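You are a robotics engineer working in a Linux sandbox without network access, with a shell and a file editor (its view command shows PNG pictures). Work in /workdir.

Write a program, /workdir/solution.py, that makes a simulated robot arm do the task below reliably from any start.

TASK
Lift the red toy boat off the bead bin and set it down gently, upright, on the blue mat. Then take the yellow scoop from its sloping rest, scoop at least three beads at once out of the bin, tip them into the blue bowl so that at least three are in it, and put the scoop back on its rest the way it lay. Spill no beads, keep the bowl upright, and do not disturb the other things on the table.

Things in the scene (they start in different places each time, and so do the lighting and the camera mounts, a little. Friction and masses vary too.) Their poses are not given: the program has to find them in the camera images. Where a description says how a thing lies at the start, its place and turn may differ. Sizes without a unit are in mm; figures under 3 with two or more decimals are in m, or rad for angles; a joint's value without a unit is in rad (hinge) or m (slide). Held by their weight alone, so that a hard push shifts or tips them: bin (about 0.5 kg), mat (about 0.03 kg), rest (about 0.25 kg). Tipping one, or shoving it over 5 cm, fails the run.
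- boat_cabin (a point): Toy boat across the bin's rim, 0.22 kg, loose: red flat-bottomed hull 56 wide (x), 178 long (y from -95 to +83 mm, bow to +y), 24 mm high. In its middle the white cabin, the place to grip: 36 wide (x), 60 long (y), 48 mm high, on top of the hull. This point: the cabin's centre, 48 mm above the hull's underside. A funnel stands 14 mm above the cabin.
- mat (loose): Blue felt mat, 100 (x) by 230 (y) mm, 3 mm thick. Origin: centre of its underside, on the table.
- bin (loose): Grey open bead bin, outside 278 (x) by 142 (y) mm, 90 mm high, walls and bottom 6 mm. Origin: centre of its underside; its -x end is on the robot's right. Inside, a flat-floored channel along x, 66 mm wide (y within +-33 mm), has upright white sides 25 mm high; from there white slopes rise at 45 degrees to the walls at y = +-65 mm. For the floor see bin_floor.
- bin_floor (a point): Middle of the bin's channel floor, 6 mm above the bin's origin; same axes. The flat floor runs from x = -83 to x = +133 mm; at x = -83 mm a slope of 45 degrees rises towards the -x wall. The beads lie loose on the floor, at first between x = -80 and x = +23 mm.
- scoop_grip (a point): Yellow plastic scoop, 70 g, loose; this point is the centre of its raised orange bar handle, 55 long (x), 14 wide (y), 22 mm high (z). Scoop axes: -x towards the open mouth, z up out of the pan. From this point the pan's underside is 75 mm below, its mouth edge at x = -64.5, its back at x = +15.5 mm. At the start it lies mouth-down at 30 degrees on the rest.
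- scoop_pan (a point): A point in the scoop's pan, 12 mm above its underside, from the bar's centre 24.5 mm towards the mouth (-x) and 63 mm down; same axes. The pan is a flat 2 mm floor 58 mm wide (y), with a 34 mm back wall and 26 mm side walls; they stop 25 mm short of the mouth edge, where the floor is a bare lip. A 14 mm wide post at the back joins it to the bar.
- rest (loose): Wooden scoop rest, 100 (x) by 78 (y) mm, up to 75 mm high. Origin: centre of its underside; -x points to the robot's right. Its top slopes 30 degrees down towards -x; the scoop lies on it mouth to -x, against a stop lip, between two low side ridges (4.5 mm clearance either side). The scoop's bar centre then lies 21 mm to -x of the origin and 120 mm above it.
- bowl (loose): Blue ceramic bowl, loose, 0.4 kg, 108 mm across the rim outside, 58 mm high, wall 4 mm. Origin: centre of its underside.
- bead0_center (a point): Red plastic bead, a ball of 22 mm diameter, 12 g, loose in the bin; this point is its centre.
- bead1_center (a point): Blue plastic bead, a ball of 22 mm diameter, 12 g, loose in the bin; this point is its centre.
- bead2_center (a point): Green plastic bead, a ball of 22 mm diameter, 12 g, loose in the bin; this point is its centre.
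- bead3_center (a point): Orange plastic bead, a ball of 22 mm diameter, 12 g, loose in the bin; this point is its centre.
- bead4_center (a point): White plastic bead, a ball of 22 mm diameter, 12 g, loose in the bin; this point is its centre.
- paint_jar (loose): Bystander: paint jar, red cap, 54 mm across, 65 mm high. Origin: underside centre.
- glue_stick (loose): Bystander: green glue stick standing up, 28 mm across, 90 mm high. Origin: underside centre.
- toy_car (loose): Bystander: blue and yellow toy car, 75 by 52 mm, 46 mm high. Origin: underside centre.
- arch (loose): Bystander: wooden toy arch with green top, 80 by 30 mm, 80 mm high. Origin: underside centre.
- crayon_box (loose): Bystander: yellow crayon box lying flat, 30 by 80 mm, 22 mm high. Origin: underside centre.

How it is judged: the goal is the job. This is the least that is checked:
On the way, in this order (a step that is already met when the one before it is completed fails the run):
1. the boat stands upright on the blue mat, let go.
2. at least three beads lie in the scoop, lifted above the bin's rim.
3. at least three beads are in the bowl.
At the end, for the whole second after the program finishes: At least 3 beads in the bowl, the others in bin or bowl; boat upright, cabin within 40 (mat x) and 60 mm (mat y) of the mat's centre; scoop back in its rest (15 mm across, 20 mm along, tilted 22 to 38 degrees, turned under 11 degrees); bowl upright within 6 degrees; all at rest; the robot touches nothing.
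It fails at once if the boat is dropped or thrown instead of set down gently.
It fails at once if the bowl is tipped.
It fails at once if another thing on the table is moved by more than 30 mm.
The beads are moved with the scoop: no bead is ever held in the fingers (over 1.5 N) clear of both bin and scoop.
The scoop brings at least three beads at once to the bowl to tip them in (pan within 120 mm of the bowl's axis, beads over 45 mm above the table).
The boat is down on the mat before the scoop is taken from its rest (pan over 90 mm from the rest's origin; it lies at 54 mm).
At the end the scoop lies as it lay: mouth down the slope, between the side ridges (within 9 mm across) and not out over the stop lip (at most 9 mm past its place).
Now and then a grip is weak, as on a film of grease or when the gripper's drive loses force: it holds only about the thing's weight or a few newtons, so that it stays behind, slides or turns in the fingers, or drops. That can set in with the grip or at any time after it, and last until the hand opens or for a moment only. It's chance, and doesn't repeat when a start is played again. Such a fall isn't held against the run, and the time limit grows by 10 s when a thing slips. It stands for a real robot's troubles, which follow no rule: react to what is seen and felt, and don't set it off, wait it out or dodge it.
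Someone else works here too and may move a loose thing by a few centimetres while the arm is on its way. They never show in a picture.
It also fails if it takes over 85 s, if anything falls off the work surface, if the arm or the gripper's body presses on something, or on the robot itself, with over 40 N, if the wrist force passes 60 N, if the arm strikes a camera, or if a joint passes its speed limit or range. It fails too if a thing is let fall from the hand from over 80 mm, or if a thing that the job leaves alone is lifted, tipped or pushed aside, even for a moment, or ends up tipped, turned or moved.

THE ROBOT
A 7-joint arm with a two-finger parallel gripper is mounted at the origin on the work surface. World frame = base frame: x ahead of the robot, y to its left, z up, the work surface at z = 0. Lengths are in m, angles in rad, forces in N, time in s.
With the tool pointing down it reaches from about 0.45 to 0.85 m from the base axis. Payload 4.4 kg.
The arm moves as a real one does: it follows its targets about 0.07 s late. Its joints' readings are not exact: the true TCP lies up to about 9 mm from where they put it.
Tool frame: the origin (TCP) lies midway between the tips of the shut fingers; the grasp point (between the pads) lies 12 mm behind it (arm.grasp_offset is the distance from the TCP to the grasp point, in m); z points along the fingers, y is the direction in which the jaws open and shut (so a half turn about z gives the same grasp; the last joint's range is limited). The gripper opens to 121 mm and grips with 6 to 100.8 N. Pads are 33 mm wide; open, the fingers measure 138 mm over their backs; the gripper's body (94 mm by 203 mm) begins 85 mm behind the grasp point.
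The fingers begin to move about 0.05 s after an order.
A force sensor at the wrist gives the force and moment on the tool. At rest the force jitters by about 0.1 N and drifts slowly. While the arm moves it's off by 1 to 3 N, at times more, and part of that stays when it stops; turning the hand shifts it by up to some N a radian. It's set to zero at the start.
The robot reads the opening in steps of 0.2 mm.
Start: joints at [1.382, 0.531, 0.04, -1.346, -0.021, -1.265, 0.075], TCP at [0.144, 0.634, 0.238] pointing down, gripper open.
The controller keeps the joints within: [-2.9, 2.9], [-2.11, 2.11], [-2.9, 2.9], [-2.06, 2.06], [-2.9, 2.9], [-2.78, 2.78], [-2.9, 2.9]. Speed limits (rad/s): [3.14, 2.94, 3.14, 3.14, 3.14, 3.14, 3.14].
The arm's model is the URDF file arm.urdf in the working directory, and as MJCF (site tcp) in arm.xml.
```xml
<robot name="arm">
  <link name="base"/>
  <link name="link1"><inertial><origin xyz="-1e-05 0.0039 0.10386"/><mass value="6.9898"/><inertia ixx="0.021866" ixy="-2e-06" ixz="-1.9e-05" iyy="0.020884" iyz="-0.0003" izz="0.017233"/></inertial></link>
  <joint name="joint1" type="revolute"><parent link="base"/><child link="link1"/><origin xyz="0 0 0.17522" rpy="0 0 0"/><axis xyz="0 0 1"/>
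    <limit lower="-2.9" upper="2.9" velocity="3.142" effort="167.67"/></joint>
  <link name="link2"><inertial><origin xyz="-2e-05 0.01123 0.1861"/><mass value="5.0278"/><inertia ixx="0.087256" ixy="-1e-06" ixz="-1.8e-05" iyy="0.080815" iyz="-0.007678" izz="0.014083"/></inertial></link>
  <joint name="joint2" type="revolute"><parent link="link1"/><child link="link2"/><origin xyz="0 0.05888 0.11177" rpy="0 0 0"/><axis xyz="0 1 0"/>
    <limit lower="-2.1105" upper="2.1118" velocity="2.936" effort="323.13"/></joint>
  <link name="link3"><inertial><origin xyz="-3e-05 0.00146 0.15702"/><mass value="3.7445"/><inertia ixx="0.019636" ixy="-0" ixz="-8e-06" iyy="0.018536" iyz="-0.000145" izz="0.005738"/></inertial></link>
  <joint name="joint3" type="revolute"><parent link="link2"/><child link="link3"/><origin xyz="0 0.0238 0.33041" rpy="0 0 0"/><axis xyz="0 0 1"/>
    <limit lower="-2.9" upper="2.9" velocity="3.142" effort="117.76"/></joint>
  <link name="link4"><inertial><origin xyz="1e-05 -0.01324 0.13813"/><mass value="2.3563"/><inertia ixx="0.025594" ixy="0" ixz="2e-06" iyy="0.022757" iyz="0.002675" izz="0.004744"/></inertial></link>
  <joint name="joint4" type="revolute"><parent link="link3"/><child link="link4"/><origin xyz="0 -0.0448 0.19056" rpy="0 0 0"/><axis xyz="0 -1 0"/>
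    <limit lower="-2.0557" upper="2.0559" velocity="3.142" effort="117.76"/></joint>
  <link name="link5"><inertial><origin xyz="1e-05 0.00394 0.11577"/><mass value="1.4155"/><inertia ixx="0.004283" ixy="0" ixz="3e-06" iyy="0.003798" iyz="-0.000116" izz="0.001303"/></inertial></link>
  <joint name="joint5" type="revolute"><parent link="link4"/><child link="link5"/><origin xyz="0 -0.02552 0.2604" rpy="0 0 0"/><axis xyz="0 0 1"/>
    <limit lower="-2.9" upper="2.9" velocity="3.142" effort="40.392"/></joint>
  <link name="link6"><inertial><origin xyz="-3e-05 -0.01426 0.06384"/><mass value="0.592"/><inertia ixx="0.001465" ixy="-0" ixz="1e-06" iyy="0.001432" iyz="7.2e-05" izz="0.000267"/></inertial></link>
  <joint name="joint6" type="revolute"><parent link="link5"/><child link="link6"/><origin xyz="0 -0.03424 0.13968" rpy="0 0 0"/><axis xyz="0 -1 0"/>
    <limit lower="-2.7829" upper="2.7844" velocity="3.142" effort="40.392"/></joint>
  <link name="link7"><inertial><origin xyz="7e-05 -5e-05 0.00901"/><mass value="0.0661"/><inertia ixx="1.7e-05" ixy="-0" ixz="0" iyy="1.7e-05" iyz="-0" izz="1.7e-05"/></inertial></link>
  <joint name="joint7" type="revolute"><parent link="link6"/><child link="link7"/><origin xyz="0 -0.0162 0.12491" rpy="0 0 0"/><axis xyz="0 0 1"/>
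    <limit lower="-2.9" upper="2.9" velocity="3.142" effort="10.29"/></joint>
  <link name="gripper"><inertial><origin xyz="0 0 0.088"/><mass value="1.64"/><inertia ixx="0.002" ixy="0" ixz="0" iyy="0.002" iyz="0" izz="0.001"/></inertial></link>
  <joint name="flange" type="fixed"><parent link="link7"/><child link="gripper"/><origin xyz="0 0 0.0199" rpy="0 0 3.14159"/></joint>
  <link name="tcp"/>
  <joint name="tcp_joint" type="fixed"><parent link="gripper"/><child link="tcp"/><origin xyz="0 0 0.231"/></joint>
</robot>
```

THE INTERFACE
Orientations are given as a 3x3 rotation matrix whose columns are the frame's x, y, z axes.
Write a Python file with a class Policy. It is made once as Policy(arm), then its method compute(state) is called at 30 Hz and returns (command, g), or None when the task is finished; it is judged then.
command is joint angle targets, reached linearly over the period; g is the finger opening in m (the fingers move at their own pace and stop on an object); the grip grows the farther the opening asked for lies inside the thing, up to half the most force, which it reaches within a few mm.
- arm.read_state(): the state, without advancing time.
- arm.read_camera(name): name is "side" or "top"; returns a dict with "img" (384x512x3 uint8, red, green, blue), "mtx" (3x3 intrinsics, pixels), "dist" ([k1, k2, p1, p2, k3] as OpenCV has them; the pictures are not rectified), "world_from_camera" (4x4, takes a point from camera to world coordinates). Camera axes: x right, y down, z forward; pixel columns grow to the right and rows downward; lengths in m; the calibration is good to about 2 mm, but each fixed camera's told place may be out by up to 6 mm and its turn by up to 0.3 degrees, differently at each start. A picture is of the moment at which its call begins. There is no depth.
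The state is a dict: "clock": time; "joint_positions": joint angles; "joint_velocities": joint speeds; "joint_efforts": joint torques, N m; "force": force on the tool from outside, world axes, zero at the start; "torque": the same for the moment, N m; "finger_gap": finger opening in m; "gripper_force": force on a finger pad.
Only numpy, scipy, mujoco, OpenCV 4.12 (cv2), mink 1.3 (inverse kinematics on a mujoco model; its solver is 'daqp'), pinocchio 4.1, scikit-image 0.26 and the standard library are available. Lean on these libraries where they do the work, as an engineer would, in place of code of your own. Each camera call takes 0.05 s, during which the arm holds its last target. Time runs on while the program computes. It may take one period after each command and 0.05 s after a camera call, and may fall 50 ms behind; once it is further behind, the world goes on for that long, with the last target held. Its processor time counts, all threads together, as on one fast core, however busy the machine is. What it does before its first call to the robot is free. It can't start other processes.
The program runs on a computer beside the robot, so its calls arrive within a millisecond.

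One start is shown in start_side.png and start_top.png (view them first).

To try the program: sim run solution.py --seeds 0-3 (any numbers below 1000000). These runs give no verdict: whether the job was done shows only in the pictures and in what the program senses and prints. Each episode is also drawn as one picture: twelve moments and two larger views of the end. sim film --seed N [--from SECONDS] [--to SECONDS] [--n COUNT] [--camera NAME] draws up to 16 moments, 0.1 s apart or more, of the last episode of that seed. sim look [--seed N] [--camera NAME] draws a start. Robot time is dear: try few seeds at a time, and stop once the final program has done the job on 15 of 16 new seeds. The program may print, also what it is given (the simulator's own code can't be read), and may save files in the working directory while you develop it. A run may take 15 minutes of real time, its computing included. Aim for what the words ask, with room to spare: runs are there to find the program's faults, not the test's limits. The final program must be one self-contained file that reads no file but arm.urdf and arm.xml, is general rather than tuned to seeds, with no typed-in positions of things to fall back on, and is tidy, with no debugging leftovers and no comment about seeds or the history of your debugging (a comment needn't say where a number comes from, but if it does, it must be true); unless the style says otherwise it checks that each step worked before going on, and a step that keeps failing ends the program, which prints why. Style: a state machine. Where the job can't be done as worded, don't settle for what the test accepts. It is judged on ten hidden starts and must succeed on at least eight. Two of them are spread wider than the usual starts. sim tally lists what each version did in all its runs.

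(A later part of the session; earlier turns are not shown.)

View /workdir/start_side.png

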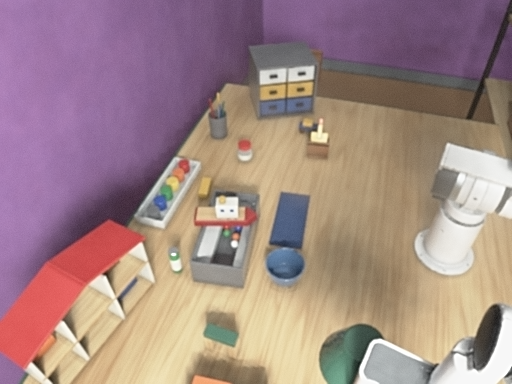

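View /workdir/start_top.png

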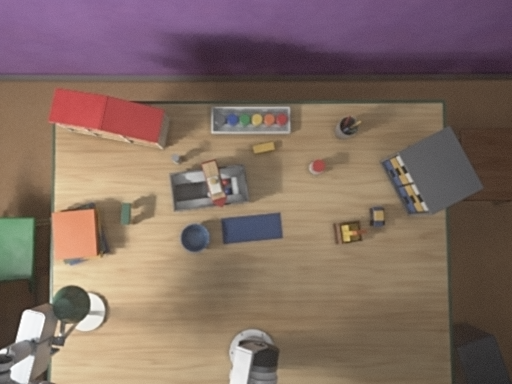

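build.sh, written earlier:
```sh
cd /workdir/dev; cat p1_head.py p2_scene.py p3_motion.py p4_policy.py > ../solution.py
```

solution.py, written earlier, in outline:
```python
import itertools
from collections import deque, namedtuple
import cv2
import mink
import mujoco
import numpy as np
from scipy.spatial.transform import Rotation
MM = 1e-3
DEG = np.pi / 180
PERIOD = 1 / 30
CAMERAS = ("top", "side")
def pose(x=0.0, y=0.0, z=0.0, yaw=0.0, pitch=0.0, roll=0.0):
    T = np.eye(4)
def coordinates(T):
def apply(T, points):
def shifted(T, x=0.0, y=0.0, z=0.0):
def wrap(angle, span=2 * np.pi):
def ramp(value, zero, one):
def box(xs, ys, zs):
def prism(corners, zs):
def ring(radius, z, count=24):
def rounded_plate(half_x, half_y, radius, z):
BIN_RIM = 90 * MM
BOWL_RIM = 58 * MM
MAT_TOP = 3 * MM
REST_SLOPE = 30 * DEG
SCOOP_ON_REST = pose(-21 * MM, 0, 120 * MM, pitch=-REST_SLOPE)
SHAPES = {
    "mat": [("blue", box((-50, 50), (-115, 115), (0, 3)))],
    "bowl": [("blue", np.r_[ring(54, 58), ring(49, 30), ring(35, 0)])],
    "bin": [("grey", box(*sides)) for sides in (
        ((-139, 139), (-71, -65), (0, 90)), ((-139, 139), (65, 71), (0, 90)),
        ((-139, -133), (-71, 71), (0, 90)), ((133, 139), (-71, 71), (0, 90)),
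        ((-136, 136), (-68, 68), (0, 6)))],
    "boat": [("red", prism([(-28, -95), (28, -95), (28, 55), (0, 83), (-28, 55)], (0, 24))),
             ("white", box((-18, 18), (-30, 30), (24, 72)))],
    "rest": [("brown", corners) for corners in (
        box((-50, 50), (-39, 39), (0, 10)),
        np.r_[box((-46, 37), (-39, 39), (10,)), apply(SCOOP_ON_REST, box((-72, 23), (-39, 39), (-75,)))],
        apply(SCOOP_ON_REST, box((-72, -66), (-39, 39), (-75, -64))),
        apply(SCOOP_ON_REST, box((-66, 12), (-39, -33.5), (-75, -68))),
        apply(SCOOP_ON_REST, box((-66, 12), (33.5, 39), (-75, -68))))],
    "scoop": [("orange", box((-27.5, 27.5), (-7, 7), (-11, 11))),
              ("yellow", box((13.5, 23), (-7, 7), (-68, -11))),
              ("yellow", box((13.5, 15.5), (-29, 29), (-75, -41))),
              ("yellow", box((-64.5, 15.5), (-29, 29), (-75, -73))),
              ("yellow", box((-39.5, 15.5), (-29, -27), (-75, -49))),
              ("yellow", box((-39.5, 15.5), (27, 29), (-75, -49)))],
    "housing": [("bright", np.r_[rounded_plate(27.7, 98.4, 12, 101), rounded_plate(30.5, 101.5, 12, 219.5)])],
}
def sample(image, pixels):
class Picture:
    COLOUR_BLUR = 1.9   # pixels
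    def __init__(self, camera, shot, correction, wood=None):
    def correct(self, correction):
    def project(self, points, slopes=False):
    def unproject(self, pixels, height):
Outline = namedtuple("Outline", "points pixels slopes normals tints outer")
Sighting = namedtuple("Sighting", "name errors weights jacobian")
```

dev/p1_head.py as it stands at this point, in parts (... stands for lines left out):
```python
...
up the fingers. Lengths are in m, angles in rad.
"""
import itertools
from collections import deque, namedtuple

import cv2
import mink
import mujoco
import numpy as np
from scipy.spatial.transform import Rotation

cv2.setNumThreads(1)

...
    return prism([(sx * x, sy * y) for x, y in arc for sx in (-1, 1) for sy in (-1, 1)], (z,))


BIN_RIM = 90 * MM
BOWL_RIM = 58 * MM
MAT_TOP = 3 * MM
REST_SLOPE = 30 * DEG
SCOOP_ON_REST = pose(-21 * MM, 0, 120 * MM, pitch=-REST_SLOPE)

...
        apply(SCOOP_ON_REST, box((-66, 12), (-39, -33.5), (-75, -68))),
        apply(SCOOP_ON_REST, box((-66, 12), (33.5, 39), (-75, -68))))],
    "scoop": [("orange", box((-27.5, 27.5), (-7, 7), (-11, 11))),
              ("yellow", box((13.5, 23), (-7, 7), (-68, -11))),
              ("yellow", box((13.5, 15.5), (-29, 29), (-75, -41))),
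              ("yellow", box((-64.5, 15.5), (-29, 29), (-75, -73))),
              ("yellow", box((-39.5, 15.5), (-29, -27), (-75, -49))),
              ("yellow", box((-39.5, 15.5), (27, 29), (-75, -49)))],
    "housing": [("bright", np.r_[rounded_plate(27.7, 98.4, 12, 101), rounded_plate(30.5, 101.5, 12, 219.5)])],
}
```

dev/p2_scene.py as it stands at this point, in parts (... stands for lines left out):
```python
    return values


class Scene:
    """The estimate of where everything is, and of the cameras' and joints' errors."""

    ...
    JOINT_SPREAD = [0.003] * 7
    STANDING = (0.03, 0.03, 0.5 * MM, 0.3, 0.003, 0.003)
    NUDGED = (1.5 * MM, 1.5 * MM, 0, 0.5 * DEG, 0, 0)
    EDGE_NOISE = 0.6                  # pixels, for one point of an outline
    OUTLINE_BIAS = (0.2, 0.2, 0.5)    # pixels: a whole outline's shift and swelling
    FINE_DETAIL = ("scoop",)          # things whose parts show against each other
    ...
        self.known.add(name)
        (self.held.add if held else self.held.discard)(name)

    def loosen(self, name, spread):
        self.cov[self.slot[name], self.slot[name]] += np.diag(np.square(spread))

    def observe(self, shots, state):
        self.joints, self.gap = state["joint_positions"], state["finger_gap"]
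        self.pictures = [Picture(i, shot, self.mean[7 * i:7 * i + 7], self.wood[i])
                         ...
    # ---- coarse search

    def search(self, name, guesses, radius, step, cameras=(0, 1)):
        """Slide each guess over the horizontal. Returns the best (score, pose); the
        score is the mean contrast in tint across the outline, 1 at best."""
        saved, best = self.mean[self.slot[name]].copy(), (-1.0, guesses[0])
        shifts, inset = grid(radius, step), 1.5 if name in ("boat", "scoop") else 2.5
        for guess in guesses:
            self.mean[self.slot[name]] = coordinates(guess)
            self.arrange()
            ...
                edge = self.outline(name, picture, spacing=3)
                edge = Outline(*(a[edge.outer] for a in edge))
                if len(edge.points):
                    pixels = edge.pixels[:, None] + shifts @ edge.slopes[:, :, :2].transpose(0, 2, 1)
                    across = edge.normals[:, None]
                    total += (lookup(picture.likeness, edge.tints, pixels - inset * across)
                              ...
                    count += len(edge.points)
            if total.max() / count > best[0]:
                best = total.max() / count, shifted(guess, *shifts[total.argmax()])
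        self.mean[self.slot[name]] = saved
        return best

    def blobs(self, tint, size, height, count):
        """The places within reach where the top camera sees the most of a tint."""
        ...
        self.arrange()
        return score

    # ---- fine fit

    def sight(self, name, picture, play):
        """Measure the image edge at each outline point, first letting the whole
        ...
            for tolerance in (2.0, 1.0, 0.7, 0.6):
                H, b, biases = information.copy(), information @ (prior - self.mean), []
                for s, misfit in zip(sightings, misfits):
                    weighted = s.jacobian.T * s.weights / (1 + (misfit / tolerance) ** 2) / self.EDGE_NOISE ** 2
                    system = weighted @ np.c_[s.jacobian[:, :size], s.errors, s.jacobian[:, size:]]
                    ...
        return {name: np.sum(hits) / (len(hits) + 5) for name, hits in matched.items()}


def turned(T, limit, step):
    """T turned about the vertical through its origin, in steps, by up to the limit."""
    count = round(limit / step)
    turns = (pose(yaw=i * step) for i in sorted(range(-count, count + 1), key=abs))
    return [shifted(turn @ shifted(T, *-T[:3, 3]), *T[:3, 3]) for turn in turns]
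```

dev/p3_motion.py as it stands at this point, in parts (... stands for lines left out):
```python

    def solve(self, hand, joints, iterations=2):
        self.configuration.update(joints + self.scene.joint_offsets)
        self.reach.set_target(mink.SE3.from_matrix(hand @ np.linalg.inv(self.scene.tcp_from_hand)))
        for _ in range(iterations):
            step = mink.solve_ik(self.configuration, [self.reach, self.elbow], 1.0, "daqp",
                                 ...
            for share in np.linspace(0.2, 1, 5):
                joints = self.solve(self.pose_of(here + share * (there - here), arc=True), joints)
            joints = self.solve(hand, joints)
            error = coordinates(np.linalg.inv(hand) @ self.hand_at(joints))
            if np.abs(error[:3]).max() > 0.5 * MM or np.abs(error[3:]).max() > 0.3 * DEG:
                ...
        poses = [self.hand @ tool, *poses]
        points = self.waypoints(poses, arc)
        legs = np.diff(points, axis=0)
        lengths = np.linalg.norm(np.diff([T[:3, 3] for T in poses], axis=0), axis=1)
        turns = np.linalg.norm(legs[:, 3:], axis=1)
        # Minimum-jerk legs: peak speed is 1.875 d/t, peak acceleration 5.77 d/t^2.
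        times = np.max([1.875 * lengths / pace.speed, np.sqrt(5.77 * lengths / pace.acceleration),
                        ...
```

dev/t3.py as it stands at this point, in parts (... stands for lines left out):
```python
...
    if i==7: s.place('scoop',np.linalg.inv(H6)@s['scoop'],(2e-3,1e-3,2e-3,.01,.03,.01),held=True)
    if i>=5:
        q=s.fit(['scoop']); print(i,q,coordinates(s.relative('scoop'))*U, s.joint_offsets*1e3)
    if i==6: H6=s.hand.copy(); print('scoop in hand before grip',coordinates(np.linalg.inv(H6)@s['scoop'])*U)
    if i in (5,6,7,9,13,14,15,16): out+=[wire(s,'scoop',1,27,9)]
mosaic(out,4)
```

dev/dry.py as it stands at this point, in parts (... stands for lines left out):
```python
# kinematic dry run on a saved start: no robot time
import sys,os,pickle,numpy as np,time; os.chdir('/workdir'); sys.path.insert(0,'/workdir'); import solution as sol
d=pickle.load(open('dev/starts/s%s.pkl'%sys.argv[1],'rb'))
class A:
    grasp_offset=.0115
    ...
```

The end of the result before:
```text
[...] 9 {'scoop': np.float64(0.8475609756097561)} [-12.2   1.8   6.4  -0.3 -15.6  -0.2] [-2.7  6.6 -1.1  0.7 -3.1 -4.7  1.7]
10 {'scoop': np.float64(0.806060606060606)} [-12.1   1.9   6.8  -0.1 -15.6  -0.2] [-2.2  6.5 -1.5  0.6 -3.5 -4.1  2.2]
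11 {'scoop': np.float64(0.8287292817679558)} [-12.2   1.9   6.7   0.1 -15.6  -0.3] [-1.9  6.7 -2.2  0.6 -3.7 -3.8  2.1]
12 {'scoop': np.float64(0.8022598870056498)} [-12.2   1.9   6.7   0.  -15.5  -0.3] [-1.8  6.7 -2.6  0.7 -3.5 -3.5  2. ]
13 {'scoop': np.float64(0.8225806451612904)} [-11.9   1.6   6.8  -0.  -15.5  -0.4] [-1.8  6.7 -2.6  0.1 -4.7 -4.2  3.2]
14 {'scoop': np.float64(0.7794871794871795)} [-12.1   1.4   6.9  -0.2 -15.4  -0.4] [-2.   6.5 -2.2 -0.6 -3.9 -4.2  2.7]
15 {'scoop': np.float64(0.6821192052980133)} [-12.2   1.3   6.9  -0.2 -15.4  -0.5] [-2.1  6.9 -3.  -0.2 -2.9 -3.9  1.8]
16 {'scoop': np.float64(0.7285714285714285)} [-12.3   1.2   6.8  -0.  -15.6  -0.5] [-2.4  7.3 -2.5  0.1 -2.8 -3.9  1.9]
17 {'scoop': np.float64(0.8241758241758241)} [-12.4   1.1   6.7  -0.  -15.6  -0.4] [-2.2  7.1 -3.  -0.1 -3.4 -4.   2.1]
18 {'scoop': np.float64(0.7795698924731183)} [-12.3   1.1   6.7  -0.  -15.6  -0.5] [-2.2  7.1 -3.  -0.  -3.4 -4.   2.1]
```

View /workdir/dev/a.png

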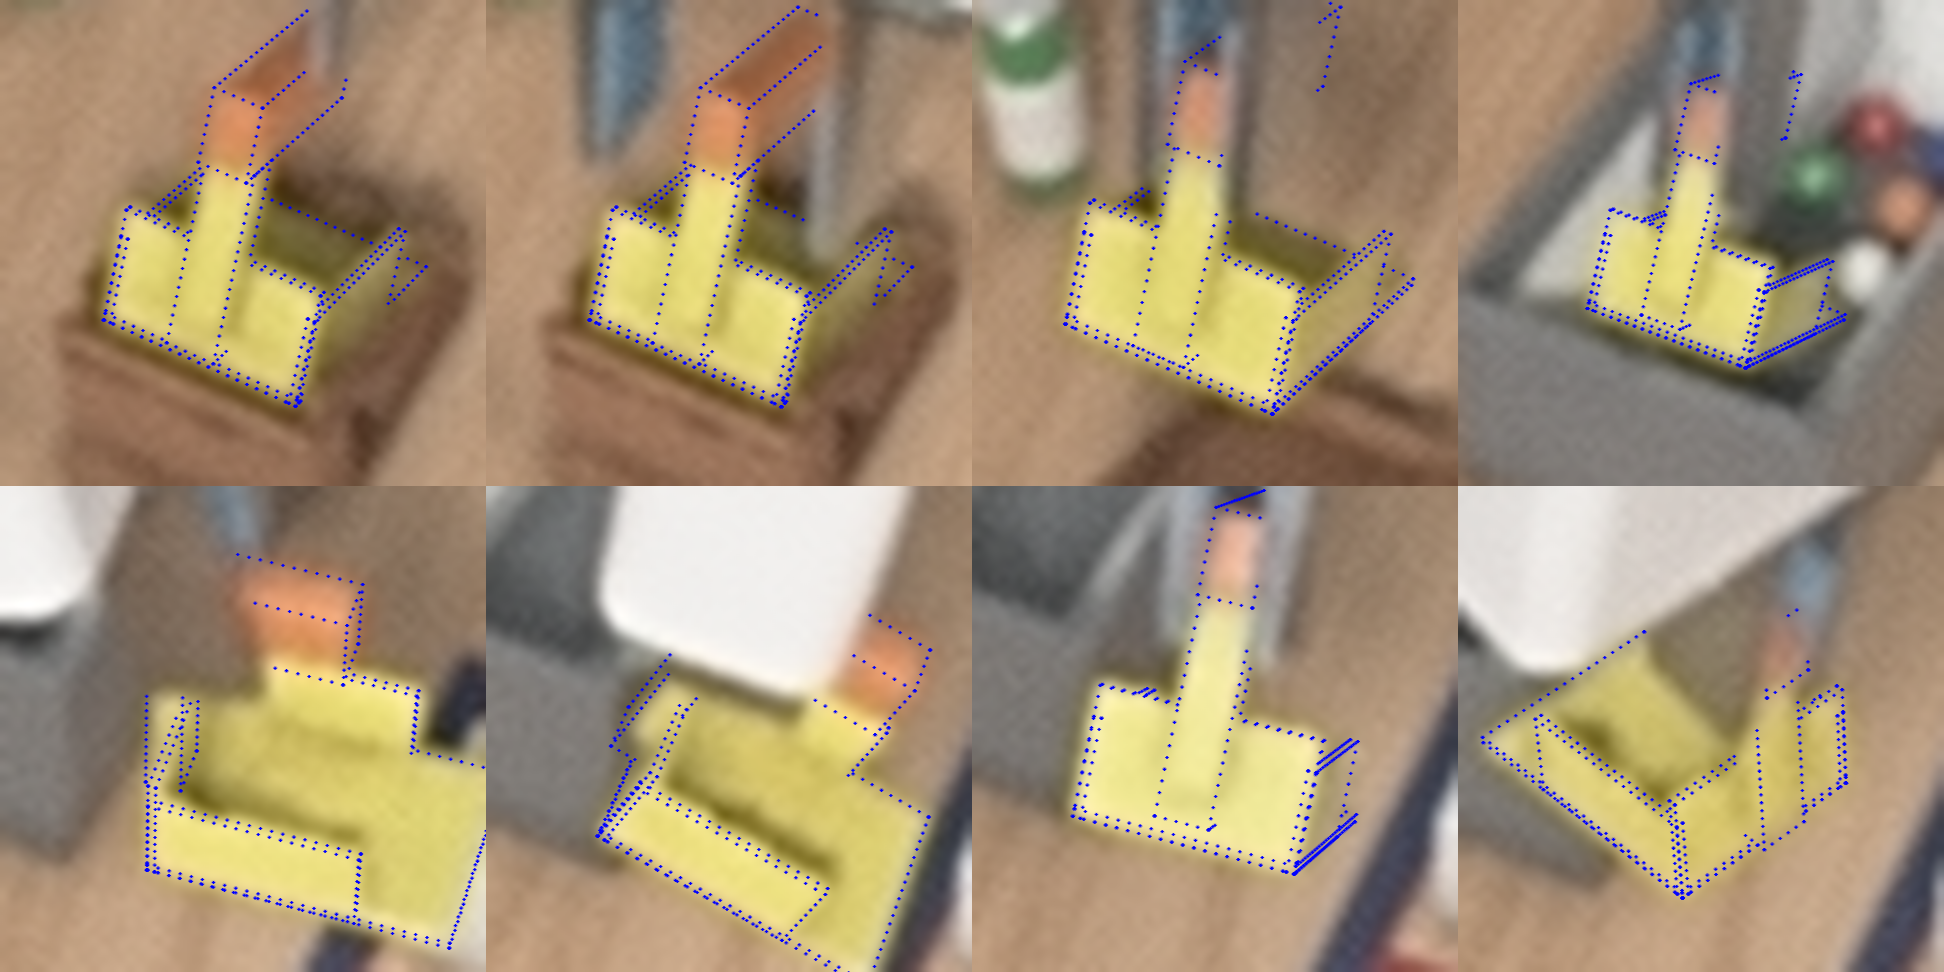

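```bash
cd /workdir/dev; python - <<'E'
s=open('p1_head.py').read()
s=s.replace('box((13.5, 23), (-7, 7), (-68, -11))','box((13.5, 20.5), (-7, 7), (-71, -11))').replace('(-75, -41)','(-75, -39)').replace('(-75, -49)','(-75, -47)')
s=s.replace('BIN_RIM = 90 * MM','BIN_FLOOR = 6 * MM\nBIN_RIM = 90 * MM').replace('MAT_TOP = 3 * MM','MAT_TOP = 3 * MM\nBEAD_RADIUS = 11 * MM')
s=s.replace('from collections import deque, namedtuple','from collections import Counter, deque, namedtuple')
s=s.replace('import numpy as np\n','import numpy as np\nfrom numpy.linalg import inv, norm\n')
s=s.replace('''def wrap(''','''def turned(T, limit, step):
    """T turned about the vertical through its origin, in steps, by up to the limit."""
    count = round(limit / step)
    return [pose(*coordinates(T) + [0, 0, 0, i * step, 0, 0])
            for i in sorted(range(-count, count + 1), key=abs)]


def difference(A, B):
    """The distance and the angle between two poses."""
    return norm(A[:3, 3] - B[:3, 3]), Rotation.from_matrix(A[:3, :3].T @ B[:3, :3]).magnitude()


def wrap(''')
open('p1_head.py','w').write(s)

s=open('p2_scene.py').read()
s=s[:s.index('\n\ndef turned')]
s=s.replace('np.linalg.norm','norm').replace('np.linalg.inv','inv')
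s=s.replace('''    def observe(self''','''    def seat_scoop(self):
        """Take the scoop to lie on the rest, so that seeing either locates both."""
        scoop, rest = self.slot["scoop"], self.slot["rest"]
        T = self["rest"] @ SCOOP_ON_REST
        self.place("scoop", T, np.zeros(6))
        link = np.eye(len(self.mean))
        link[scoop, rest] = np.diag([1, 1, 1, 1, 0, 0])
        link[scoop, rest][:2, 3] = np.cross([0, 0, 1], T[:3, 3] - self["rest"][:3, 3])[:2]
        self.cov = link @ self.cov @ link.T
        self.loosen("scoop", self.SEATED)

    def observe(self''')
s=s.replace('''    EDGE_NOISE''','''    SEATED = (1.5 * MM, 1.5 * MM, 0.5 * MM, 1 * DEG, 0.003, 0.003)
    EDGE_NOISE''',1)
s=s.replace('''        """Slide each guess over the horizontal. Returns the best (score, pose); the
        score is the mean contrast in tint across the outline, 1 at best."""''','''        """Slide each guess over the horizontal or, for a held thing, along the pads.
        Returns the best (score, pose); the score is the mean contrast in tint across
        the outline, 1 at best."""''')
s=s.replace('''        shifts, inset = grid(radius, step), 1.5 if name in ("boat", "scoop") else 2.5
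''','''        inset = 1.5 if name in ("boat", "scoop") else 2.5
        shifts = np.insert(grid(radius, step), 1 if name in self.held else 2, 0, axis=1)
        world_shifts = shifts @ self.hand[:3, :3].T if name in self.held else shifts
''').replace("shifts @ edge.slopes[:, :, :2].transpose","world_shifts @ edge.slopes.transpose")
s=s.replace('''        self.mean[self.slot[name]] = saved
        return best''','''        self.mean[self.slot[name]] = saved
        self.arrange()
        return best''')
s=s.replace('''    # ---- fine fit
''','''    def relocate(self, name):
        """Search round a standing thing's last place. Returns whether it has moved."""
        last = self[name]
        stay, _ = self.search(name, [last], 3 * MM, 1.5 * MM)
        guesses = [last] if name == "bowl" else turned(last, 18 * DEG, 6 * DEG)
        _, rough = self.search(name, guesses, 66 * MM, 6 * MM)
        move, found = self.search(name, turned(rough, 4 * DEG, 4 * DEG), 6 * MM, 2 * MM)
        moved = move > max(stay + 0.06, 0.2) and np.any(np.greater(difference(last, found), (5 * MM, 5 * DEG)))
        print('    reloc', name, round(stay, 2), round(move, 2), np.round(difference(last, found), 3), moved)  #DBG
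        if moved:
            self.place(name, found)
        else:
            self.loosen(name, self.NUDGED)
        return moved

    def relocate_held(self, name, nominal):
        """Search for a held thing that may have slid or turned between the pads.
        Returns its score."""
        last = self.relative(name)
        stay, _ = self.search(name, [last], 2 * MM, 2 * MM)
        guesses = [pose(pitch=turn) @ nominal for turn in np.arange(-60, 61, 10) * DEG]
        _, rough = self.search(name, guesses, 24 * MM, 4 * MM)
        move, found = self.search(name, [pose(pitch=turn) @ rough for turn in np.arange(-6, 7, 3) * DEG],
                                  6 * MM, 2 * MM)
        slack = np.array([1, 0.1, 1, 0.1, 0.1, 0.1]) * [2 * MM, 2 * MM, 2 * MM, 2 * DEG, 2 * DEG, 2 * DEG]
        slack[4 if name == "scoop" else 5] = 2 * DEG
        print('    reloc held', name, round(stay, 2), round(move, 2), np.round(difference(last, found), 3))  #DBG
        if move > stay + 0.08:
            self.place(name, found, 3 * slack, held=True)
        else:
            self.loosen(name, slack / 2)
        return max(stay, move)

    # ---- beads and clutter

    def beads(self, name):
        """The centres of the beads that the top camera sees in a thing, in its frame,
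        and the share of the places for beads that it can see."""
        top = self.pictures[0]
        places = BEAD_PLACES[name]
        points = apply(self[name], places)
        geoms, in_front = self.cast(top, points)
        clear = (in_front < 0) | np.isin(geoms, self.alike["bowl", "blue"])
        if not clear.any():
            return [], 0.0
        places, pixels = places[clear], top.project(points[clear])[:, None]
        colour = np.c_[sample(top.red, pixels), sample(top.yellow, pixels)]
        backdrop = top.project(apply(self[name], BEAD_BACKDROP[name]))[:, None]
        colour -= np.median(np.c_[sample(top.red, backdrop), sample(top.yellow, backdrop)], axis=0)
        around = np.sort(sample(top.light, pixels + ring(4.5, 0, 12)[:, :2] / MM), axis=1)[:, 5]
        middle = np.median(sample(top.light, pixels + grid(1.3, 1.3)), axis=1)
        shine = np.log(middle / around)
        found, free = [], np.ones(len(places), bool)
        while len(found) < 5:
            evidence = np.maximum(norm(colour, axis=1) / 0.15, shine / 0.35) * free
            best = evidence.argmax()
            print('      bead', name, (places[best] / MM).round(), colour[best].round(2), shine[best].round(2))  #DBG
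            if evidence[best] < 1:
                break
            found.append(places[best])
            distance = norm(places - places[best], axis=1)
            colour = colour - np.outer(np.exp(-(distance / (15 * MM)) ** 2), colour[best])
            free &= distance > 1.6 * BEAD_RADIUS
        return found, clear.mean()

    # ---- fine fit
''')
s=s.replace('''class Scene:''','''def lattice(xs, ys, z):
    return box(np.arange(*xs, 3), np.arange(*ys, 3), (z,))


# Where a bead's centre can be in each thing, and points that show the thing's own colour.
BEAD_PLACES = {"bin": lattice((-78, 124), (-21, 22), 17),
               "scoop": lattice((-52, 3), (-15, 16), -62),
               "bowl": np.vstack([ring(radius, 16) for radius in range(3, 31, 3)])}
BEAD_BACKDROP = {"bin": BEAD_PLACES["bin"], "scoop": lattice((-56, -49), (-15, 16), -73),
                 "bowl": ring(43, 40)}


class Scene:''')
open('p2_scene.py','w').write(s)
s=open('p3_motion.py').read()
s=s.replace('np.linalg.norm','norm').replace('np.linalg.inv','inv')
s=s.replace('''            error = coordinates(inv(hand) @ self.hand_at(joints))
            if np.abs(error[:3]).max() > 0.5 * MM or np.abs(error[3:]).max() > 0.3 * DEG:''','''            distance, angle = difference(hand, self.hand_at(joints))
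            if distance > 0.5 * MM or angle > 0.3 * DEG:''')
open('p3_motion.py','w').write(s)
E
cat > p4_policy.py <<'E'


# ----------------------------------------------------------------- the job

UP = np.array([0.0, 0.0, 1.0])
LIP = pose(-64.5 * MM, 0, -75 * MM)   # the middle of the mouth's lower edge, in the scoop

# hand: the hand's pose in the thing's frame. width: what the fingers close on.
Grip = namedtuple("Grip", "hand width opening")
GRIPS = {
    "boat": Grip(pose(z=45 * MM, yaw=-np.pi / 2), 36 * MM, 90 * MM),
    # Above the loaded scoop's centre of mass, and leaning so that the hand
    # tilts about as far one way as the other during the job.
    "scoop": Grip(pose(x=-13 * MM, z=-2 * MM, pitch=15 * DEG), 14 * MM, 60 * MM),
}

# The two ends of the bin's channel that beads can be scooped against: the turn that
# points the mouth at it, its distance from the middle, and its run for each unit of rise.
End = namedtuple("End", "turn distance run")
SLOPED_END, UPRIGHT_END = End(0.0, 83 * MM, 1.0), End(np.pi, 133 * MM, 0.0)

# Tilts of the scoop; positive is mouth down.
ENTRY_TILT, SWEEP_TILT, CARRY_TILT, SHOW_TILT, POUR_TILT = np.array([35, 10, -14, -28, 30]) * DEG
TRAVEL_HEIGHT = 0.115   # for the lowest point of a load: above bin, boat and bystanders


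class Setback(Exception):
    """A step did not work. The job goes on with the given state, or else repeats the step."""

    def __init__(self, reason, resume=None):
        super().__init__(reason)
        self.resume = resume


class Policy:
    MAX_SETBACKS = 3   # for each state
    KNOCK = 10.0       # N

    def __init__(self, arm):
        self.arm = arm
        self.scene = Scene(arm.grasp_offset)
        self.motion = Motion(self.scene)
        self.state, self.forces = None, deque(maxlen=4)
        self.opening = GRIPS["boat"].opening
        self.holding = None          # the name of the thing in the fingers
        self.firm_force = 0.0        # the pad force when it was gripped
        self.gripped_as = None       # its pose in the hand at that time
        self.bin_beads = []          # bead centres last seen, in the bin's frame
        self.overview = None         # a top picture with the bowl's surroundings in view
        self.poured = False
        self.steps = self.run()

    def compute(self, state):
        self.state = state
        self.forces.append(state["force"])
        if self.motion.command is None:
            self.motion.command = np.array(state["joint_positions"])
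        try:
            if self.holding and state["finger_gap"] < GRIPS[self.holding].width / 2:
                lost, self.holding = self.holding, None
                self.scene.forget(lost)
                self.steps.throw(Setback(f"the {lost} slipped out of the fingers",
                                         self.find_boat if lost == "boat" else self.find_scoop))
            else:
                next(self.steps)
        except StopIteration:
            return None
        return self.motion.command, self.opening

    def run(self):
        state, setbacks = self.survey, Counter()
        while state:
            print(round(self.state["clock"], 2), state.__name__)  #DBG
            try:
                state = yield from state()
            except Setback as setback:
                setbacks[state] += 1
                print(f"{self.state['clock']:.1f} s, {state.__name__}: {setback}")
                if setbacks[state] > self.MAX_SETBACKS:
                    print(f"Giving up: {state.__name__} keeps failing.")
                    return
                state = setback.resume or state

    # ---- actions

    def wait(self, seconds):
        for _ in range(round(seconds / PERIOD)):
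            yield

    def move(self, *poses, **options):
        """Follow a path; on a knock, go back a little along it and give the step up."""
        limit, trail = norm(self.state["force"]) + self.KNOCK, deque([self.motion.hand], maxlen=8)
        for _ in self.motion.follow(*poses, **options):
            yield
            if norm(self.state["force"]) > limit:
                yield from self.motion.aim(self.motion.hand_at(self.state["joint_positions"]))
                yield from self.motion.follow(trail[0], shifted(trail[0], z=0.02), pace=CAREFUL)
                raise Setback("knocked against something")
            trail.append(self.motion.hand)

    def travel(self, goal, height, tool=np.eye(4), pace=BRISK):
        """Go up, across and down to the goal, keeping the tool at the height on the way."""
        here = self.motion.hand @ tool
        poses = [goal]
        if norm(goal[:2, 3] - here[:2, 3]) > 0.02 or difference(here, goal)[1] > 15 * DEG:
            poses = ([shifted(here, z=height - here[2, 3])] * int(here[2, 3] < height - 5 * MM)
                     + [shifted(goal, z=height - goal[2, 3])] * int(goal[2, 3] < height - 5 * MM) + poses)
        yield from self.move(*poses, tool=tool, pace=pace, arc=True)

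    def touch(self, direction, distance, speed, force, back_off=0.0):
        """Creep along until the force against that direction rises. Returns whether it did."""
        yield from self.wait(0.2)
        start, unloaded = self.motion.hand, np.mean(self.forces, axis=0)
        for gone in np.arange(0, distance, speed * PERIOD):
            yield from self.motion.aim(shifted(start, *direction * gone))
            change = self.state["force"] - unloaded
            if -change @ direction > force or norm(change) > 2.5 * force:
                print('  touch', round(self.state['clock'], 2), round(gone * 1e3, 1), change.round(1))  #DBG
                yield from self.motion.aim(shifted(start, *direction * (gone - back_off)))
                return True
        print('  no touch')  #DBG
        return False

    def close_on(self, name):
        in_hand = inv(self.scene.hand) @ self.scene[name]
        print('  before grip', (coordinates(in_hand @ GRIPS[name].hand) * [1e3, 1e3, 1e3, 57.3, 57.3, 57.3]).round(1))  #DBG
        self.opening = 0.0
        for _ in self.wait(1.2):
            yield
            if self.state["gripper_force"] > 20:
                break
        yield from self.wait(0.15)
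        print('  gripped', self.state['finger_gap'], self.state['gripper_force'], self.state['force'].round(1))  #DBG
        if abs(self.state["finger_gap"] - GRIPS[name].width) > 4 * MM:
            yield from self.release(name)
            raise Setback(f"the fingers did not close on the {name}")
        # The jaws centre and square the thing; along the pads it stays as it was seen.
        x, _, z = (in_hand @ GRIPS[name].hand)[:3, 3]
        self.gripped_as = pose(x, 0, z) @ inv(GRIPS[name].hand)
        self.scene.place(name, self.gripped_as, Scene.GRIPPED, held=True)
        self.holding, self.firm_force = name, self.state["gripper_force"]

    def release(self, name):
        if self.holding:
            self.scene.place(name, self.motion.hand @ self.scene.relative(name))
        self.holding, self.opening = None, GRIPS[name].width + 30 * MM
        for _ in self.wait(1.0):
            yield
            if self.state["finger_gap"] > self.opening - 8 * MM:
                break
        yield from self.move(self.motion.hand @ pose(z=0.06), pace=BRISK)

    # ---- looking

    def take_pictures(self):
        self.scene.observe([self.arm.read_camera(name) for name in CAMERAS], self.arm.read_state())

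    def look(self, *names):
        """Hold still, refine the calibration on the hand, and find the named things and
        the held one again. Returns whether any of the named ones has been moved."""
        scene = self.scene
        yield from self.wait(0.13)
        self.take_pictures()
        q = scene.fit(["housing"], (6, 0))
        moved = [name for name in names if scene.relocate(name)]
        if self.holding:
            scene.relocate_held(self.holding, self.gripped_as)
        self.matched = scene.fit([*names, *[self.holding] * bool(self.holding)])
        print('  look', round(self.state['clock'], 1), round(q['housing'], 2), {k: (round(float(v), 2), (coordinates(scene.relative(k)) * [1e3, 1e3, 1e3, 57.3, 57.3, 57.3]).round(1).tolist()) for k, v in self.matched.items()})  #DBG
        yield
        return bool(moved)

    def slipped(self):
        """Whether the held thing has shifted in the fingers, or the grip has gone slack."""
        distance, angle = difference(inv(self.gripped_as), inv(self.scene.relative(self.holding)))
        return distance > 6 * MM or angle > 6 * DEG or self.state["gripper_force"] < 20

    def count_bin_beads(self):
        beads, in_view = self.scene.beads("bin")
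        print('  bin beads', len(beads), in_view)  #DBG
        if in_view > 0.9:
            self.bin_beads = beads
        return in_view > 0.9

    # ---- states: the boat

    def survey(self):
        scene, top = self.scene, (0,)
        yield
        self.take_pictures()

        def require(name, guesses, radius, cameras=(0, 1)):
            if scene.discover(name, guesses, radius, cameras) < 0.25:
                raise Setback(f"cannot find the {name}")

        require("mat", [T for x, y, _ in scene.blobs("blue", 0.1, MAT_TOP, 3)
                        for T in turned(pose(x, y), 40 * DEG, 8 * DEG)], 0.04, top)
        require("bowl", [pose(x, y) for x, y, _ in scene.blobs("blue", 0.06, BOWL_RIM, 6)
                         if np.any(np.abs(apply(inv(scene["mat"]), (x, y, 0))[:2]) > (0.07, 0.135))], 0.03, top)
        require("bin", [T for x, y, _ in scene.blobs("grey", 0.2, BIN_RIM, 3)
                        for T in turned(pose(x, y, yaw=np.pi / 2), 40 * DEG, 8 * DEG)], 0.06, top)
        scene.fit(["mat", "bowl", "bin"], (7, 2, 0))
        require("boat", [T for x in (-0.05, 0.05)
                         for T in turned(scene["bin"] @ pose(x, 0, BIN_RIM), 32 * DEG, 8 * DEG)], 0.05)
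        require("scoop", [T for x, y, _ in scene.blobs("yellow", 0.06, 0.06, 4)
                          for T in turned(pose(x, y, yaw=np.pi / 2) @ SCOOP_ON_REST, 40 * DEG, 10 * DEG)], 0.03)
        scene.place("rest", scene["scoop"] @ inv(SCOOP_ON_REST))
        scene.seat_scoop()
        scene.fit(["boat", "scoop", "rest"], (2, 0, 0))
        yield
        # Draw the hand in and up before swinging round, clear of what stands near its start.
        hand = self.motion.hand
        yield from self.move(shifted(hand, *-0.28 * hand[:2, 3], 0.08),
                             shifted(scene["boat"] @ GRIPS["boat"].hand, z=0.08), pace=BRISK, arc=True)
        return self.take_boat

    def grasp_pose(self, name):
        return self.scene[name] @ GRIPS[name].hand

    def take_boat(self):
        self.opening = GRIPS["boat"].opening
        yield from self.travel(shifted(self.grasp_pose("boat"), z=0.08), 0.2)
        if (yield from self.look("boat", "bin")):
            yield from self.move(shifted(self.grasp_pose("boat"), z=0.08))
        yield from self.move(self.grasp_pose("boat"))
        if (yield from self.look("boat")):
            yield from self.move(shifted(self.motion.hand, z=0.08))
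            raise Setback("the boat has been moved")
        yield from self.close_on("boat")
        lifted_from = self.motion.hand
        yield from self.move(shifted(lifted_from, z=0.025), pace=CAREFUL)
        yield from self.look()
        if self.slipped():
            yield from self.put_down("boat", lifted_from @ self.gripped_as)
            raise Setback("the boat slid in the fingers", self.find_boat)
        return self.place_boat

    def put_down(self, name, spot):
        """Lower the held thing on to its spot by touch and let go."""
        here = self.motion.hand @ self.scene.relative(name)
        if here[2, 3] > spot[2, 3] + 6 * MM:
            yield from self.move(shifted(spot, z=6 * MM), tool=self.scene.relative(name), pace=CAREFUL)
        touched = yield from self.touch(-UP, 14 * MM, 10 * MM, 1.2, back_off=0.7 * MM)
        print('  down', name, touched, ((self.motion.hand @ self.scene.relative(name))[2, 3] - spot[2, 3]) * 1e3)  #DBG
        yield from self.release(name)

    def berth(self):
        """The boat's pose on the mat: as near its middle as the arm can reach."""
        mat, hand_from_boat = self.scene["mat"], inv(self.scene.relative("boat"))
        for aside in np.array([0, 8, -8, 16, -16, 24, -24]) * MM:
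            for turn in (0, np.pi):
                spot = mat @ pose(aside, 0, MAT_TOP, turn) @ pose(y=6 * MM)
                hand = spot @ hand_from_boat
                if hand[1, 0] > 0 and self.motion.reachable(shifted(hand, z=0.1), shifted(hand, z=-5 * MM)):
                    return spot
        raise Setback("the mat is out of reach")

    def place_boat(self):
        scene, spot = self.scene, self.berth()
        way = np.linspace((self.motion.hand @ scene.relative("boat"))[:2, 3], spot[:2, 3], 10)
        near_scoop = norm(way - scene["scoop"][:2, 3], axis=1).min() < 0.15
        height = 0.165 if near_scoop else TRAVEL_HEIGHT
        yield from self.travel(shifted(spot, z=0.04), height, scene.relative("boat"), Pace(0.5, 1.5, 1.8))
        if (yield from self.look("mat")):
            raise Setback("the mat has been moved")
        yield from self.put_down("boat", self.berth())
        return self.check_boat

    def boat_on_mat(self):
        x, y, z, _, pitch, roll = coordinates(inv(self.scene["mat"]) @ self.scene["boat"])
        return abs(x) < 30 * MM and abs(y) < 45 * MM and z < 10 * MM and np.hypot(pitch, roll) < 5 * DEG

    def check_boat(self):
        self.opening = GRIPS["scoop"].opening
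        yield from self.travel(self.grasp_pose("scoop") @ pose(z=0.06), 0.19)
        yield from self.look("boat", "mat")
        if self.matched["boat"] < 0.45:
            raise Setback("the boat is not where it was set down", self.find_boat)
        if not self.boat_on_mat():
            raise Setback("the boat is not on the mat", self.take_boat)
        return self.take_scoop

    def find_boat(self):
        yield
        return None

    # ---- states: the scoop

    def take_scoop(self):
        scene = self.scene
        self.opening = GRIPS["scoop"].opening
        if difference(self.motion.hand, self.grasp_pose("scoop") @ pose(z=0.06))[0] > 0.01:
            yield from self.travel(self.grasp_pose("scoop") @ pose(z=0.06), 0.19)
        yield from self.look_at_scoop()
        self.count_bin_beads()
        self.overview = scene.pictures[0]
        yield from self.move(self.grasp_pose("scoop") @ pose(z=0.045), self.grasp_pose("scoop"))
        if (yield from self.look_at_scoop()):
            yield from self.move(self.motion.hand @ pose(z=0.06))
            raise Setback("the scoop has been moved")
        if difference(scene.hand, self.grasp_pose("scoop"))[0] > 1.5 * MM:
            yield from self.move(self.grasp_pose("scoop"), pace=CAREFUL)
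            scene.hand = self.motion.hand
        yield from self.close_on("scoop")
        lifted_from = self.motion.hand
        yield from self.move(shifted(lifted_from, z=0.03), pace=CAREFUL)
        yield from self.look()
        if self.slipped():
            yield from self.put_down("scoop", lifted_from @ self.gripped_as @ pose(x=3 * MM))
            raise Setback("the scoop slid in the fingers", self.find_scoop)
        return self.enter_bin

    def look_at_scoop(self):
        scene = self.scene
        moved = yield from self.look("scoop")
        if moved:
            scene.place("rest", scene["scoop"] @ inv(SCOOP_ON_REST))
        scene.seat_scoop()
        scene.fit(["scoop", "rest"])
        return moved

    def find_scoop(self):
        yield
        return None

    def regrip_scoop(self):
        yield
        return None

    @property
    def lip(self):
        """The scoop's lip in the hand."""
        return self.scene.relative("scoop") @ LIP

    def in_channel(self, x, z, tilt):
        """A pose for the lip, x from the channel's middle and z above its floor."""
        return self.scene["bin"] @ pose(yaw=self.end.turn) @ pose(x, 0, BIN_FLOOR + z, pitch=-tilt)

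    def plan_sweep(self):
        """The end to scoop against, and where to go in: behind as many beads as can be."""
        options = []
        for end, other in ((SLOPED_END, UPRIGHT_END), (UPRIGHT_END, SLOPED_END)):
            beads = np.array([bead[0] * np.cos(end.turn) for bead in self.bin_beads])
            for x in np.arange(other.distance - 76 * MM, 40 * MM - end.distance, -4 * MM):
                room = np.min(np.maximum(x - beads - 13 * MM, beads - x - 36 * MM), initial=10 * MM)
                ahead = np.sum(beads < x)
                options.append(((room > 0, min(ahead, 3), end is SLOPED_END, ahead, room, x), end, x))
        return max(options)[1:]

    def enter_bin(self):
        self.end, x = self.plan_sweep()
        yield from self.travel(self.in_channel(x, 0.1, ENTRY_TILT), TRAVEL_HEIGHT, self.lip)
        if (yield from self.look("bin")):
            yield from self.move(self.in_channel(x, 0.1, ENTRY_TILT), tool=self.lip)
        if self.slipped():
            raise Setback("the scoop has turned in the fingers", self.regrip_scoop)
        yield from self.move(self.in_channel(x, 0.04, ENTRY_TILT), tool=self.lip)
        if (yield from self.look("bin")):
            yield from self.move(shifted(self.motion.hand, z=0.06))
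            raise Setback("the bin has been moved")
        yield from self.move(self.in_channel(x, 0.03, ENTRY_TILT), tool=self.lip, pace=CAREFUL)
        blocked = yield from self.touch(-UP, 25 * MM, 40 * MM, 2.5, back_off=4 * MM)
        touched = blocked or (yield from self.touch(-UP, 14 * MM, 10 * MM, 1.5, back_off=2.2 * MM))
        self.gap = (inv(self.in_channel(0, 0, 0)) @ self.motion.hand @ self.lip)[2, 3]
        print('  entry', self.end, x, blocked, touched, self.gap * 1e3)  #DBG
        if blocked or not touched:
            yield from self.move(shifted(self.motion.hand, z=0.1))
            raise Setback("the scoop did not come down on the bin's floor")
        return self.sweep

    def sweep(self):
        """Push the beads against the channel's end until the lip is under them, run the
        lip up that end, and tilt the pan back so that they roll in."""
        end, z = self.end, self.gap
        foot = -end.distance - end.run * (z - 0 * MM)
        yield from self.move(self.in_channel(foot + 7 * MM, z, SWEEP_TILT), tool=self.lip, pace=CAREFUL)
        forward = -self.in_channel(0, 0, 0)[:3, 0]
        yield from self.touch(forward, 14 * MM, 12 * MM, 0.8)
        x = (inv(self.in_channel(0, 0, 0)) @ self.motion.hand @ self.lip)[0, 3]
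        print('  end at', x * 1e3, foot * 1e3)  #DBG

        def up_the_end(rise, tilt):
            return self.in_channel(x - 0.5 * MM - end.run * rise, z + rise, tilt)

        yield from self.move(up_the_end(20 * MM, SWEEP_TILT), up_the_end(23 * MM, CARRY_TILT),
                             tool=self.lip, pace=Pace(0.08, 0.4, 0.7))
        yield from self.wait(0.3)
        yield from self.move(self.in_channel(x + 10 * MM, 0.07, -22 * DEG),
                             self.in_channel(x + 20 * MM, TRAVEL_HEIGHT + 0.035, SHOW_TILT), tool=self.lip)
        return self.check_load

    def check_load(self):
        yield from self.look("bowl")
        load, in_view = self.scene.beads("scoop")
        print('  load', len(load), in_view)  #DBG
        return self.pour

    def over_bowl(self, yaw, z, tilt):
        """A pose for the lip a little short of the bowl's axis, z above its rim."""
        x, y = self.scene["bowl"][:2, 3]
        return pose(x, y, BOWL_RIM + z, yaw) @ pose(x=15 * MM, pitch=-tilt)

    def pouring_yaw(self):
        """The way round to pour that is within reach and has bare table under the pan."""
        picture, hand_from_lip, options = self.overview, inv(self.lip), []
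        behind = box(np.arange(50, 101, 10), np.arange(-40, 41, 10), (5, 30))
        for yaw in np.arange(-15, 196, 15) * DEG:
            pixels = picture.project(apply(self.over_bowl(yaw, 0, 0), behind))[None]
            unlike_wood = np.hypot(sample(picture.red, pixels), sample(picture.yellow, pixels))
            clutter = np.mean(ramp(unlike_wood, 0.08, 0.18) * ramp(sample(picture.cool, pixels), 0.7, 0.55))
            options.append((clutter + 0.03 * abs(yaw - np.pi / 2), yaw))
        print('  pour options', [(round(c, 2), round(y / DEG)) for c, y in sorted(options)[:4]])  #DBG
        for _, yaw in sorted(options):
            if self.motion.reachable(*(self.over_bowl(yaw, z, tilt) @ hand_from_lip for z, tilt in
                                       ((0.08, CARRY_TILT), (0.01, -6 * DEG), (0, POUR_TILT)))):
                return yaw
        raise Setback("the bowl is out of reach")

    def pour(self):
        yaw = self.pouring_yaw()
        print('  yaw', yaw / DEG)  #DBG
        yield from self.travel(self.over_bowl(yaw, 0.077, CARRY_TILT), TRAVEL_HEIGHT + 0.02, self.lip, STEADY)
        if (yield from self.look("bowl")):
            raise Setback("the bowl has been moved")
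        yield from self.move(self.over_bowl(yaw, 16 * MM, -7 * DEG), tool=self.lip, pace=CAREFUL)
        if (yield from self.look("bowl")):
            yield from self.move(shifted(self.motion.hand, z=0.06), pace=CAREFUL)
            raise Setback("the bowl has been moved")
        yield from self.move(self.over_bowl(yaw, 5 * MM, 7 * DEG), tool=self.lip, pace=Pace(0.1, 0.4, 0.35))
        yield from self.move(self.over_bowl(yaw, -2 * MM, POUR_TILT), tool=self.lip, pace=CAREFUL)
        yield from self.wait(0.2)
        return self.return_scoop

    def seat(self):
        """Where to set the scoop down: a little up the slope from the stop lip."""
        return self.scene["rest"] @ SCOOP_ON_REST @ pose(x=3 * MM)

    def return_scoop(self):
        scene = self.scene
        yield from self.travel(shifted(self.seat() @ LIP, z=0.07), TRAVEL_HEIGHT, self.lip)
        yield from self.look("rest", "bowl")
        print('  bowl', len(scene.beads("bowl")[0]))  #DBG
        self.count_bin_beads()
        if self.slipped():
            raise Setback("the scoop has turned in the fingers", self.regrip_scoop)
        yield from self.move(shifted(self.seat() @ LIP, z=0.025), tool=self.lip)
        if (yield from self.look("rest")):
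            raise Setback("the rest has been moved")
        yield from self.put_down("scoop", self.seat())
        return self.final_check

    def final_check(self):
        yield from self.look("scoop")
        print('  final', (coordinates(inv(self.scene["rest"] @ SCOOP_ON_REST) @ self.scene["scoop"]) * [1e3, 1e3, 1e3, 57.3, 57.3, 57.3]).round(1))  #DBG
        return None
E
python - <<'E'
s=open('p2_scene.py').read()
s=s.replace('''    def loosen(self''','''    def forget(self, name):
        self.known.discard(name)
        self.held.discard(name)

    def loosen(self''')
s=s.replace('''    EDGE_NOISE''','''    GRIPPED = (1.5 * MM, 0.3 * MM, 1.5 * MM, 0.3 * DEG, 0.5 * DEG, 0.5 * DEG)
    EDGE_NOISE''',1)
open('p2_scene.py','w').write(s)
E
sh build.sh
cat > dry.py <<'E'
# kinematic dry run on a saved start: no robot time
import sys,os,pickle,numpy as np,time; os.chdir('/workdir'); sys.path.insert(0,'/workdir'); import solution as sol
d=pickle.load(open('dev/starts/s%s.pkl'%sys.argv[1],'rb'))
class A:
    grasp_offset=.0115
    def read_camera(s,n): return d[n][0]
    def read_state(s): return d['state']
class P(sol.Policy):
    def look(s,*a):
        s.scene.joints=s.motion.command; s.scene.arrange(); s.matched=dict.fromkeys(sol.SHAPES,1); yield from s.wait(.35); return False
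    def touch(s,dirn,dist,speed,force,back_off=0):
        if speed>.02: yield from super().touch(dirn,dist,speed,force,back_off); return False
        yield from super().touch(dirn,.006,speed,force,back_off); return True
    def look_at_scoop(s): return (yield from s.look())
p=P(A()); st=dict(d['state']); Q=[]; err=[0]
aim=p.motion.aim
def aim2(h):
    yield from aim(h); err.append(sol.difference(h,p.motion.hand)[0])
p.motion.aim=aim2
t=time.process_time()
while (r:=p.compute(st)) is not None:
    w=.036 if 'boat' in p.steps.gi_yieldfrom.__name__ else .014
    g=st['finger_gap']+np.clip(max(r[1],w)-st['finger_gap'],-.005,.005)
    st=dict(st,clock=st['clock']+1/30,joint_positions=r[0],finger_gap=g,gripper_force=50*(g<w+1e-4)); Q.append(r[0])
Q=np.array(Q); print('DRY',round(len(Q)/30,1),'ikerr %.1f'%(max(err)*1e3),Q.min(0).round(2),Q.max(0).round(2),(abs(np.diff(Q,axis=0)).max(0)*30).round(2))
E
python dry.py 0 | grep -v 'bead \|no touch'; for i in 1 2 3 4 5 6 7 8 9 10 11; do python dry.py $i | grep 'DRY\|yaw\| s, '; done
```

```text
0.0 survey
2.17 take_boat
  before grip [-0. -0. -0. -0.  0.  0.]
  gripped 0.036 50 [0. 0. 0.]
5.0 place_boat
  down boat True 0.3355408993568104
9.2 check_boat
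10.8 take_scoop
  bin beads 5 1.0
  before grip [-0.  0. -0. -0.  0.  0.]
  gripped 0.014 50 [0. 0. 0.]
13.5 enter_bin
  entry End(turn=0.0, distance=0.083, run=1.0) 0.05700000000000001 False True 0.33334498574222327
17.97 sweep
  end at -81.93334474104616 -83.33334498574223
23.2 check_load
  load 2 0.9760765550239234
23.53 pour
  pour options [(np.float64(0.01), 90), (np.float64(0.01), 105), (np.float64(0.01), 75), (np.float64(0.02), 60)]
  yaw 90.0
28.8 return_scoop
  bowl 0
  bin beads 5 1.0
  down scoop True 0.33333335330207325
33.67 final_check
  final [ 3.2 -0.   0.3  0.   0.  -0. ]
DRY 34.0 ikerr 0.0 [-0.6   0.16 -0.42 -2.03 -0.69 -1.45 -2.33] [ 1.41  0.79  0.04 -1.35  0.44 -0.6   0.11] [1.49 0.98 1.98 1.17 0.88 0.96 1.52]
10.8 s, place_boat: the mat is out of reach
10.8 s, place_boat: the mat is out of reach
10.8 s, place_boat: the mat is out of reach
10.8 s, place_boat: the mat is out of reach
DRY 10.8 ikerr 29.7 [-0.12  0.16 -2.73 -2.03 -0.02 -2.75  0.03] [ 1.41  2.01  0.04 -1.35  1.65 -0.91  2.87] [1.48 1.64 2.29 0.92 1.81 2.26 1.73]
  yaw 29.999999999999996
DRY 34.3 ikerr 0.0 [-0.37  0.16 -0.05 -2.03 -0.62 -1.87 -1.74] [ 1.41  1.05  0.04 -0.64  0.43 -0.6   0.4 ] [1.45 0.98 0.29 0.92 0.72 0.82 1.77]
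11.4 s, place_boat: the mat is out of reach
11.4 s, place_boat: the mat is out of reach
11.4 s, place_boat: the mat is out of reach
11.4 s, place_boat: the mat is out of reach
DRY 11.4 ikerr 55.9 [-0.17  0.16 -2.75 -2.01 -0.02 -2.75 -0.07] [ 1.41  1.99  0.04 -1.29  1.84 -0.95  2.87] [1.49 1.87 2.28 0.92 1.98 2.18 1.86]
  yaw 90.0
DRY 34.6 ikerr 0.0 [-0.64  0.16 -0.24 -2.03 -0.7  -1.51 -2.29] [ 1.41  0.78  0.04 -1.21  0.41 -0.6   0.16] [1.74 0.98 1.08 0.92 0.86 0.83 1.78]
  yaw 90.0
DRY 34.1 ikerr 0.0 [-0.71  0.16 -0.27 -2.03 -0.72 -1.5  -2.36] [ 1.41  0.79  0.04 -1.35  0.44 -0.6   0.4 ] [1.46 0.98 1.16 0.97 0.97 0.83 1.5 ]
10.5 s, place_boat: the mat is out of reach
10.5 s, place_boat: the mat is out of reach
10.5 s, place_boat: the mat is out of reach
10.5 s, place_boat: the mat is out of reach
DRY 10.5 ikerr 11.8 [-0.1   0.17 -2.72 -2.02 -0.02 -2.75  0.07] [ 1.41  2.02  0.04 -1.35  1.67 -0.92  2.87] [1.41 1.51 2.21 0.92 1.78 1.95 1.7 ]
  yaw 90.0
DRY 34.7 ikerr 0.0 [-0.54  0.16 -0.57 -2.03 -0.58 -1.9  -2.25] [ 1.41  1.09  0.04 -0.55  0.55 -0.65  0.11] [1.79 0.98 1.19 1.4  1.29 0.97 1.8 ]
10.6 s, place_boat: the mat is out of reach
10.6 s, place_boat: the mat is out of reach
10.6 s, place_boat: the mat is out of reach
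10.6 s, place_boat: the mat is out of reach
DRY 10.6 ikerr 17.0 [-0.23  0.17 -2.73 -2.01 -0.02 -2.75  0.07] [ 1.41  2.02  0.04 -1.35  1.68 -0.9   2.87] [1.45 1.45 2.19 0.92 1.68 1.89 1.62]
11.3 s, place_boat: the mat is out of reach
11.3 s, place_boat: the mat is out of reach
11.3 s, place_boat: the mat is out of reach
11.3 s, place_boat: the mat is out of reach
DRY 11.3 ikerr 36.0 [-0.29  0.16 -2.74 -1.99 -0.02 -2.75 -0.38] [ 1.41  2.    0.04 -1.35  1.76 -0.92  2.87] [1.55 1.58 2.2  0.92 1.77 2.3  1.76]
10.9 s, place_boat: the mat is out of reach
10.9 s, place_boat: the mat is out of reach
10.9 s, place_boat: the mat is out of reach
10.9 s, place_boat: the mat is out of reach
DRY 10.9 ikerr 24.4 [-0.14  0.16 -2.73 -2.03 -0.02 -2.75 -0.02] [ 1.41  2.01  0.04 -1.35  1.61 -0.9   2.87] [1.52 1.63 2.28 0.92 1.82 2.2  1.77]
  yaw 119.99999999999999
DRY 35.7 ikerr 0.0 [-0.65  0.17 -0.2  -2.03 -0.57 -1.62 -2.37] [ 1.41  0.93  0.04 -0.81  0.44 -0.6   0.49] [1.48 0.98 0.94 1.72 0.9  1.15 1.69]
```

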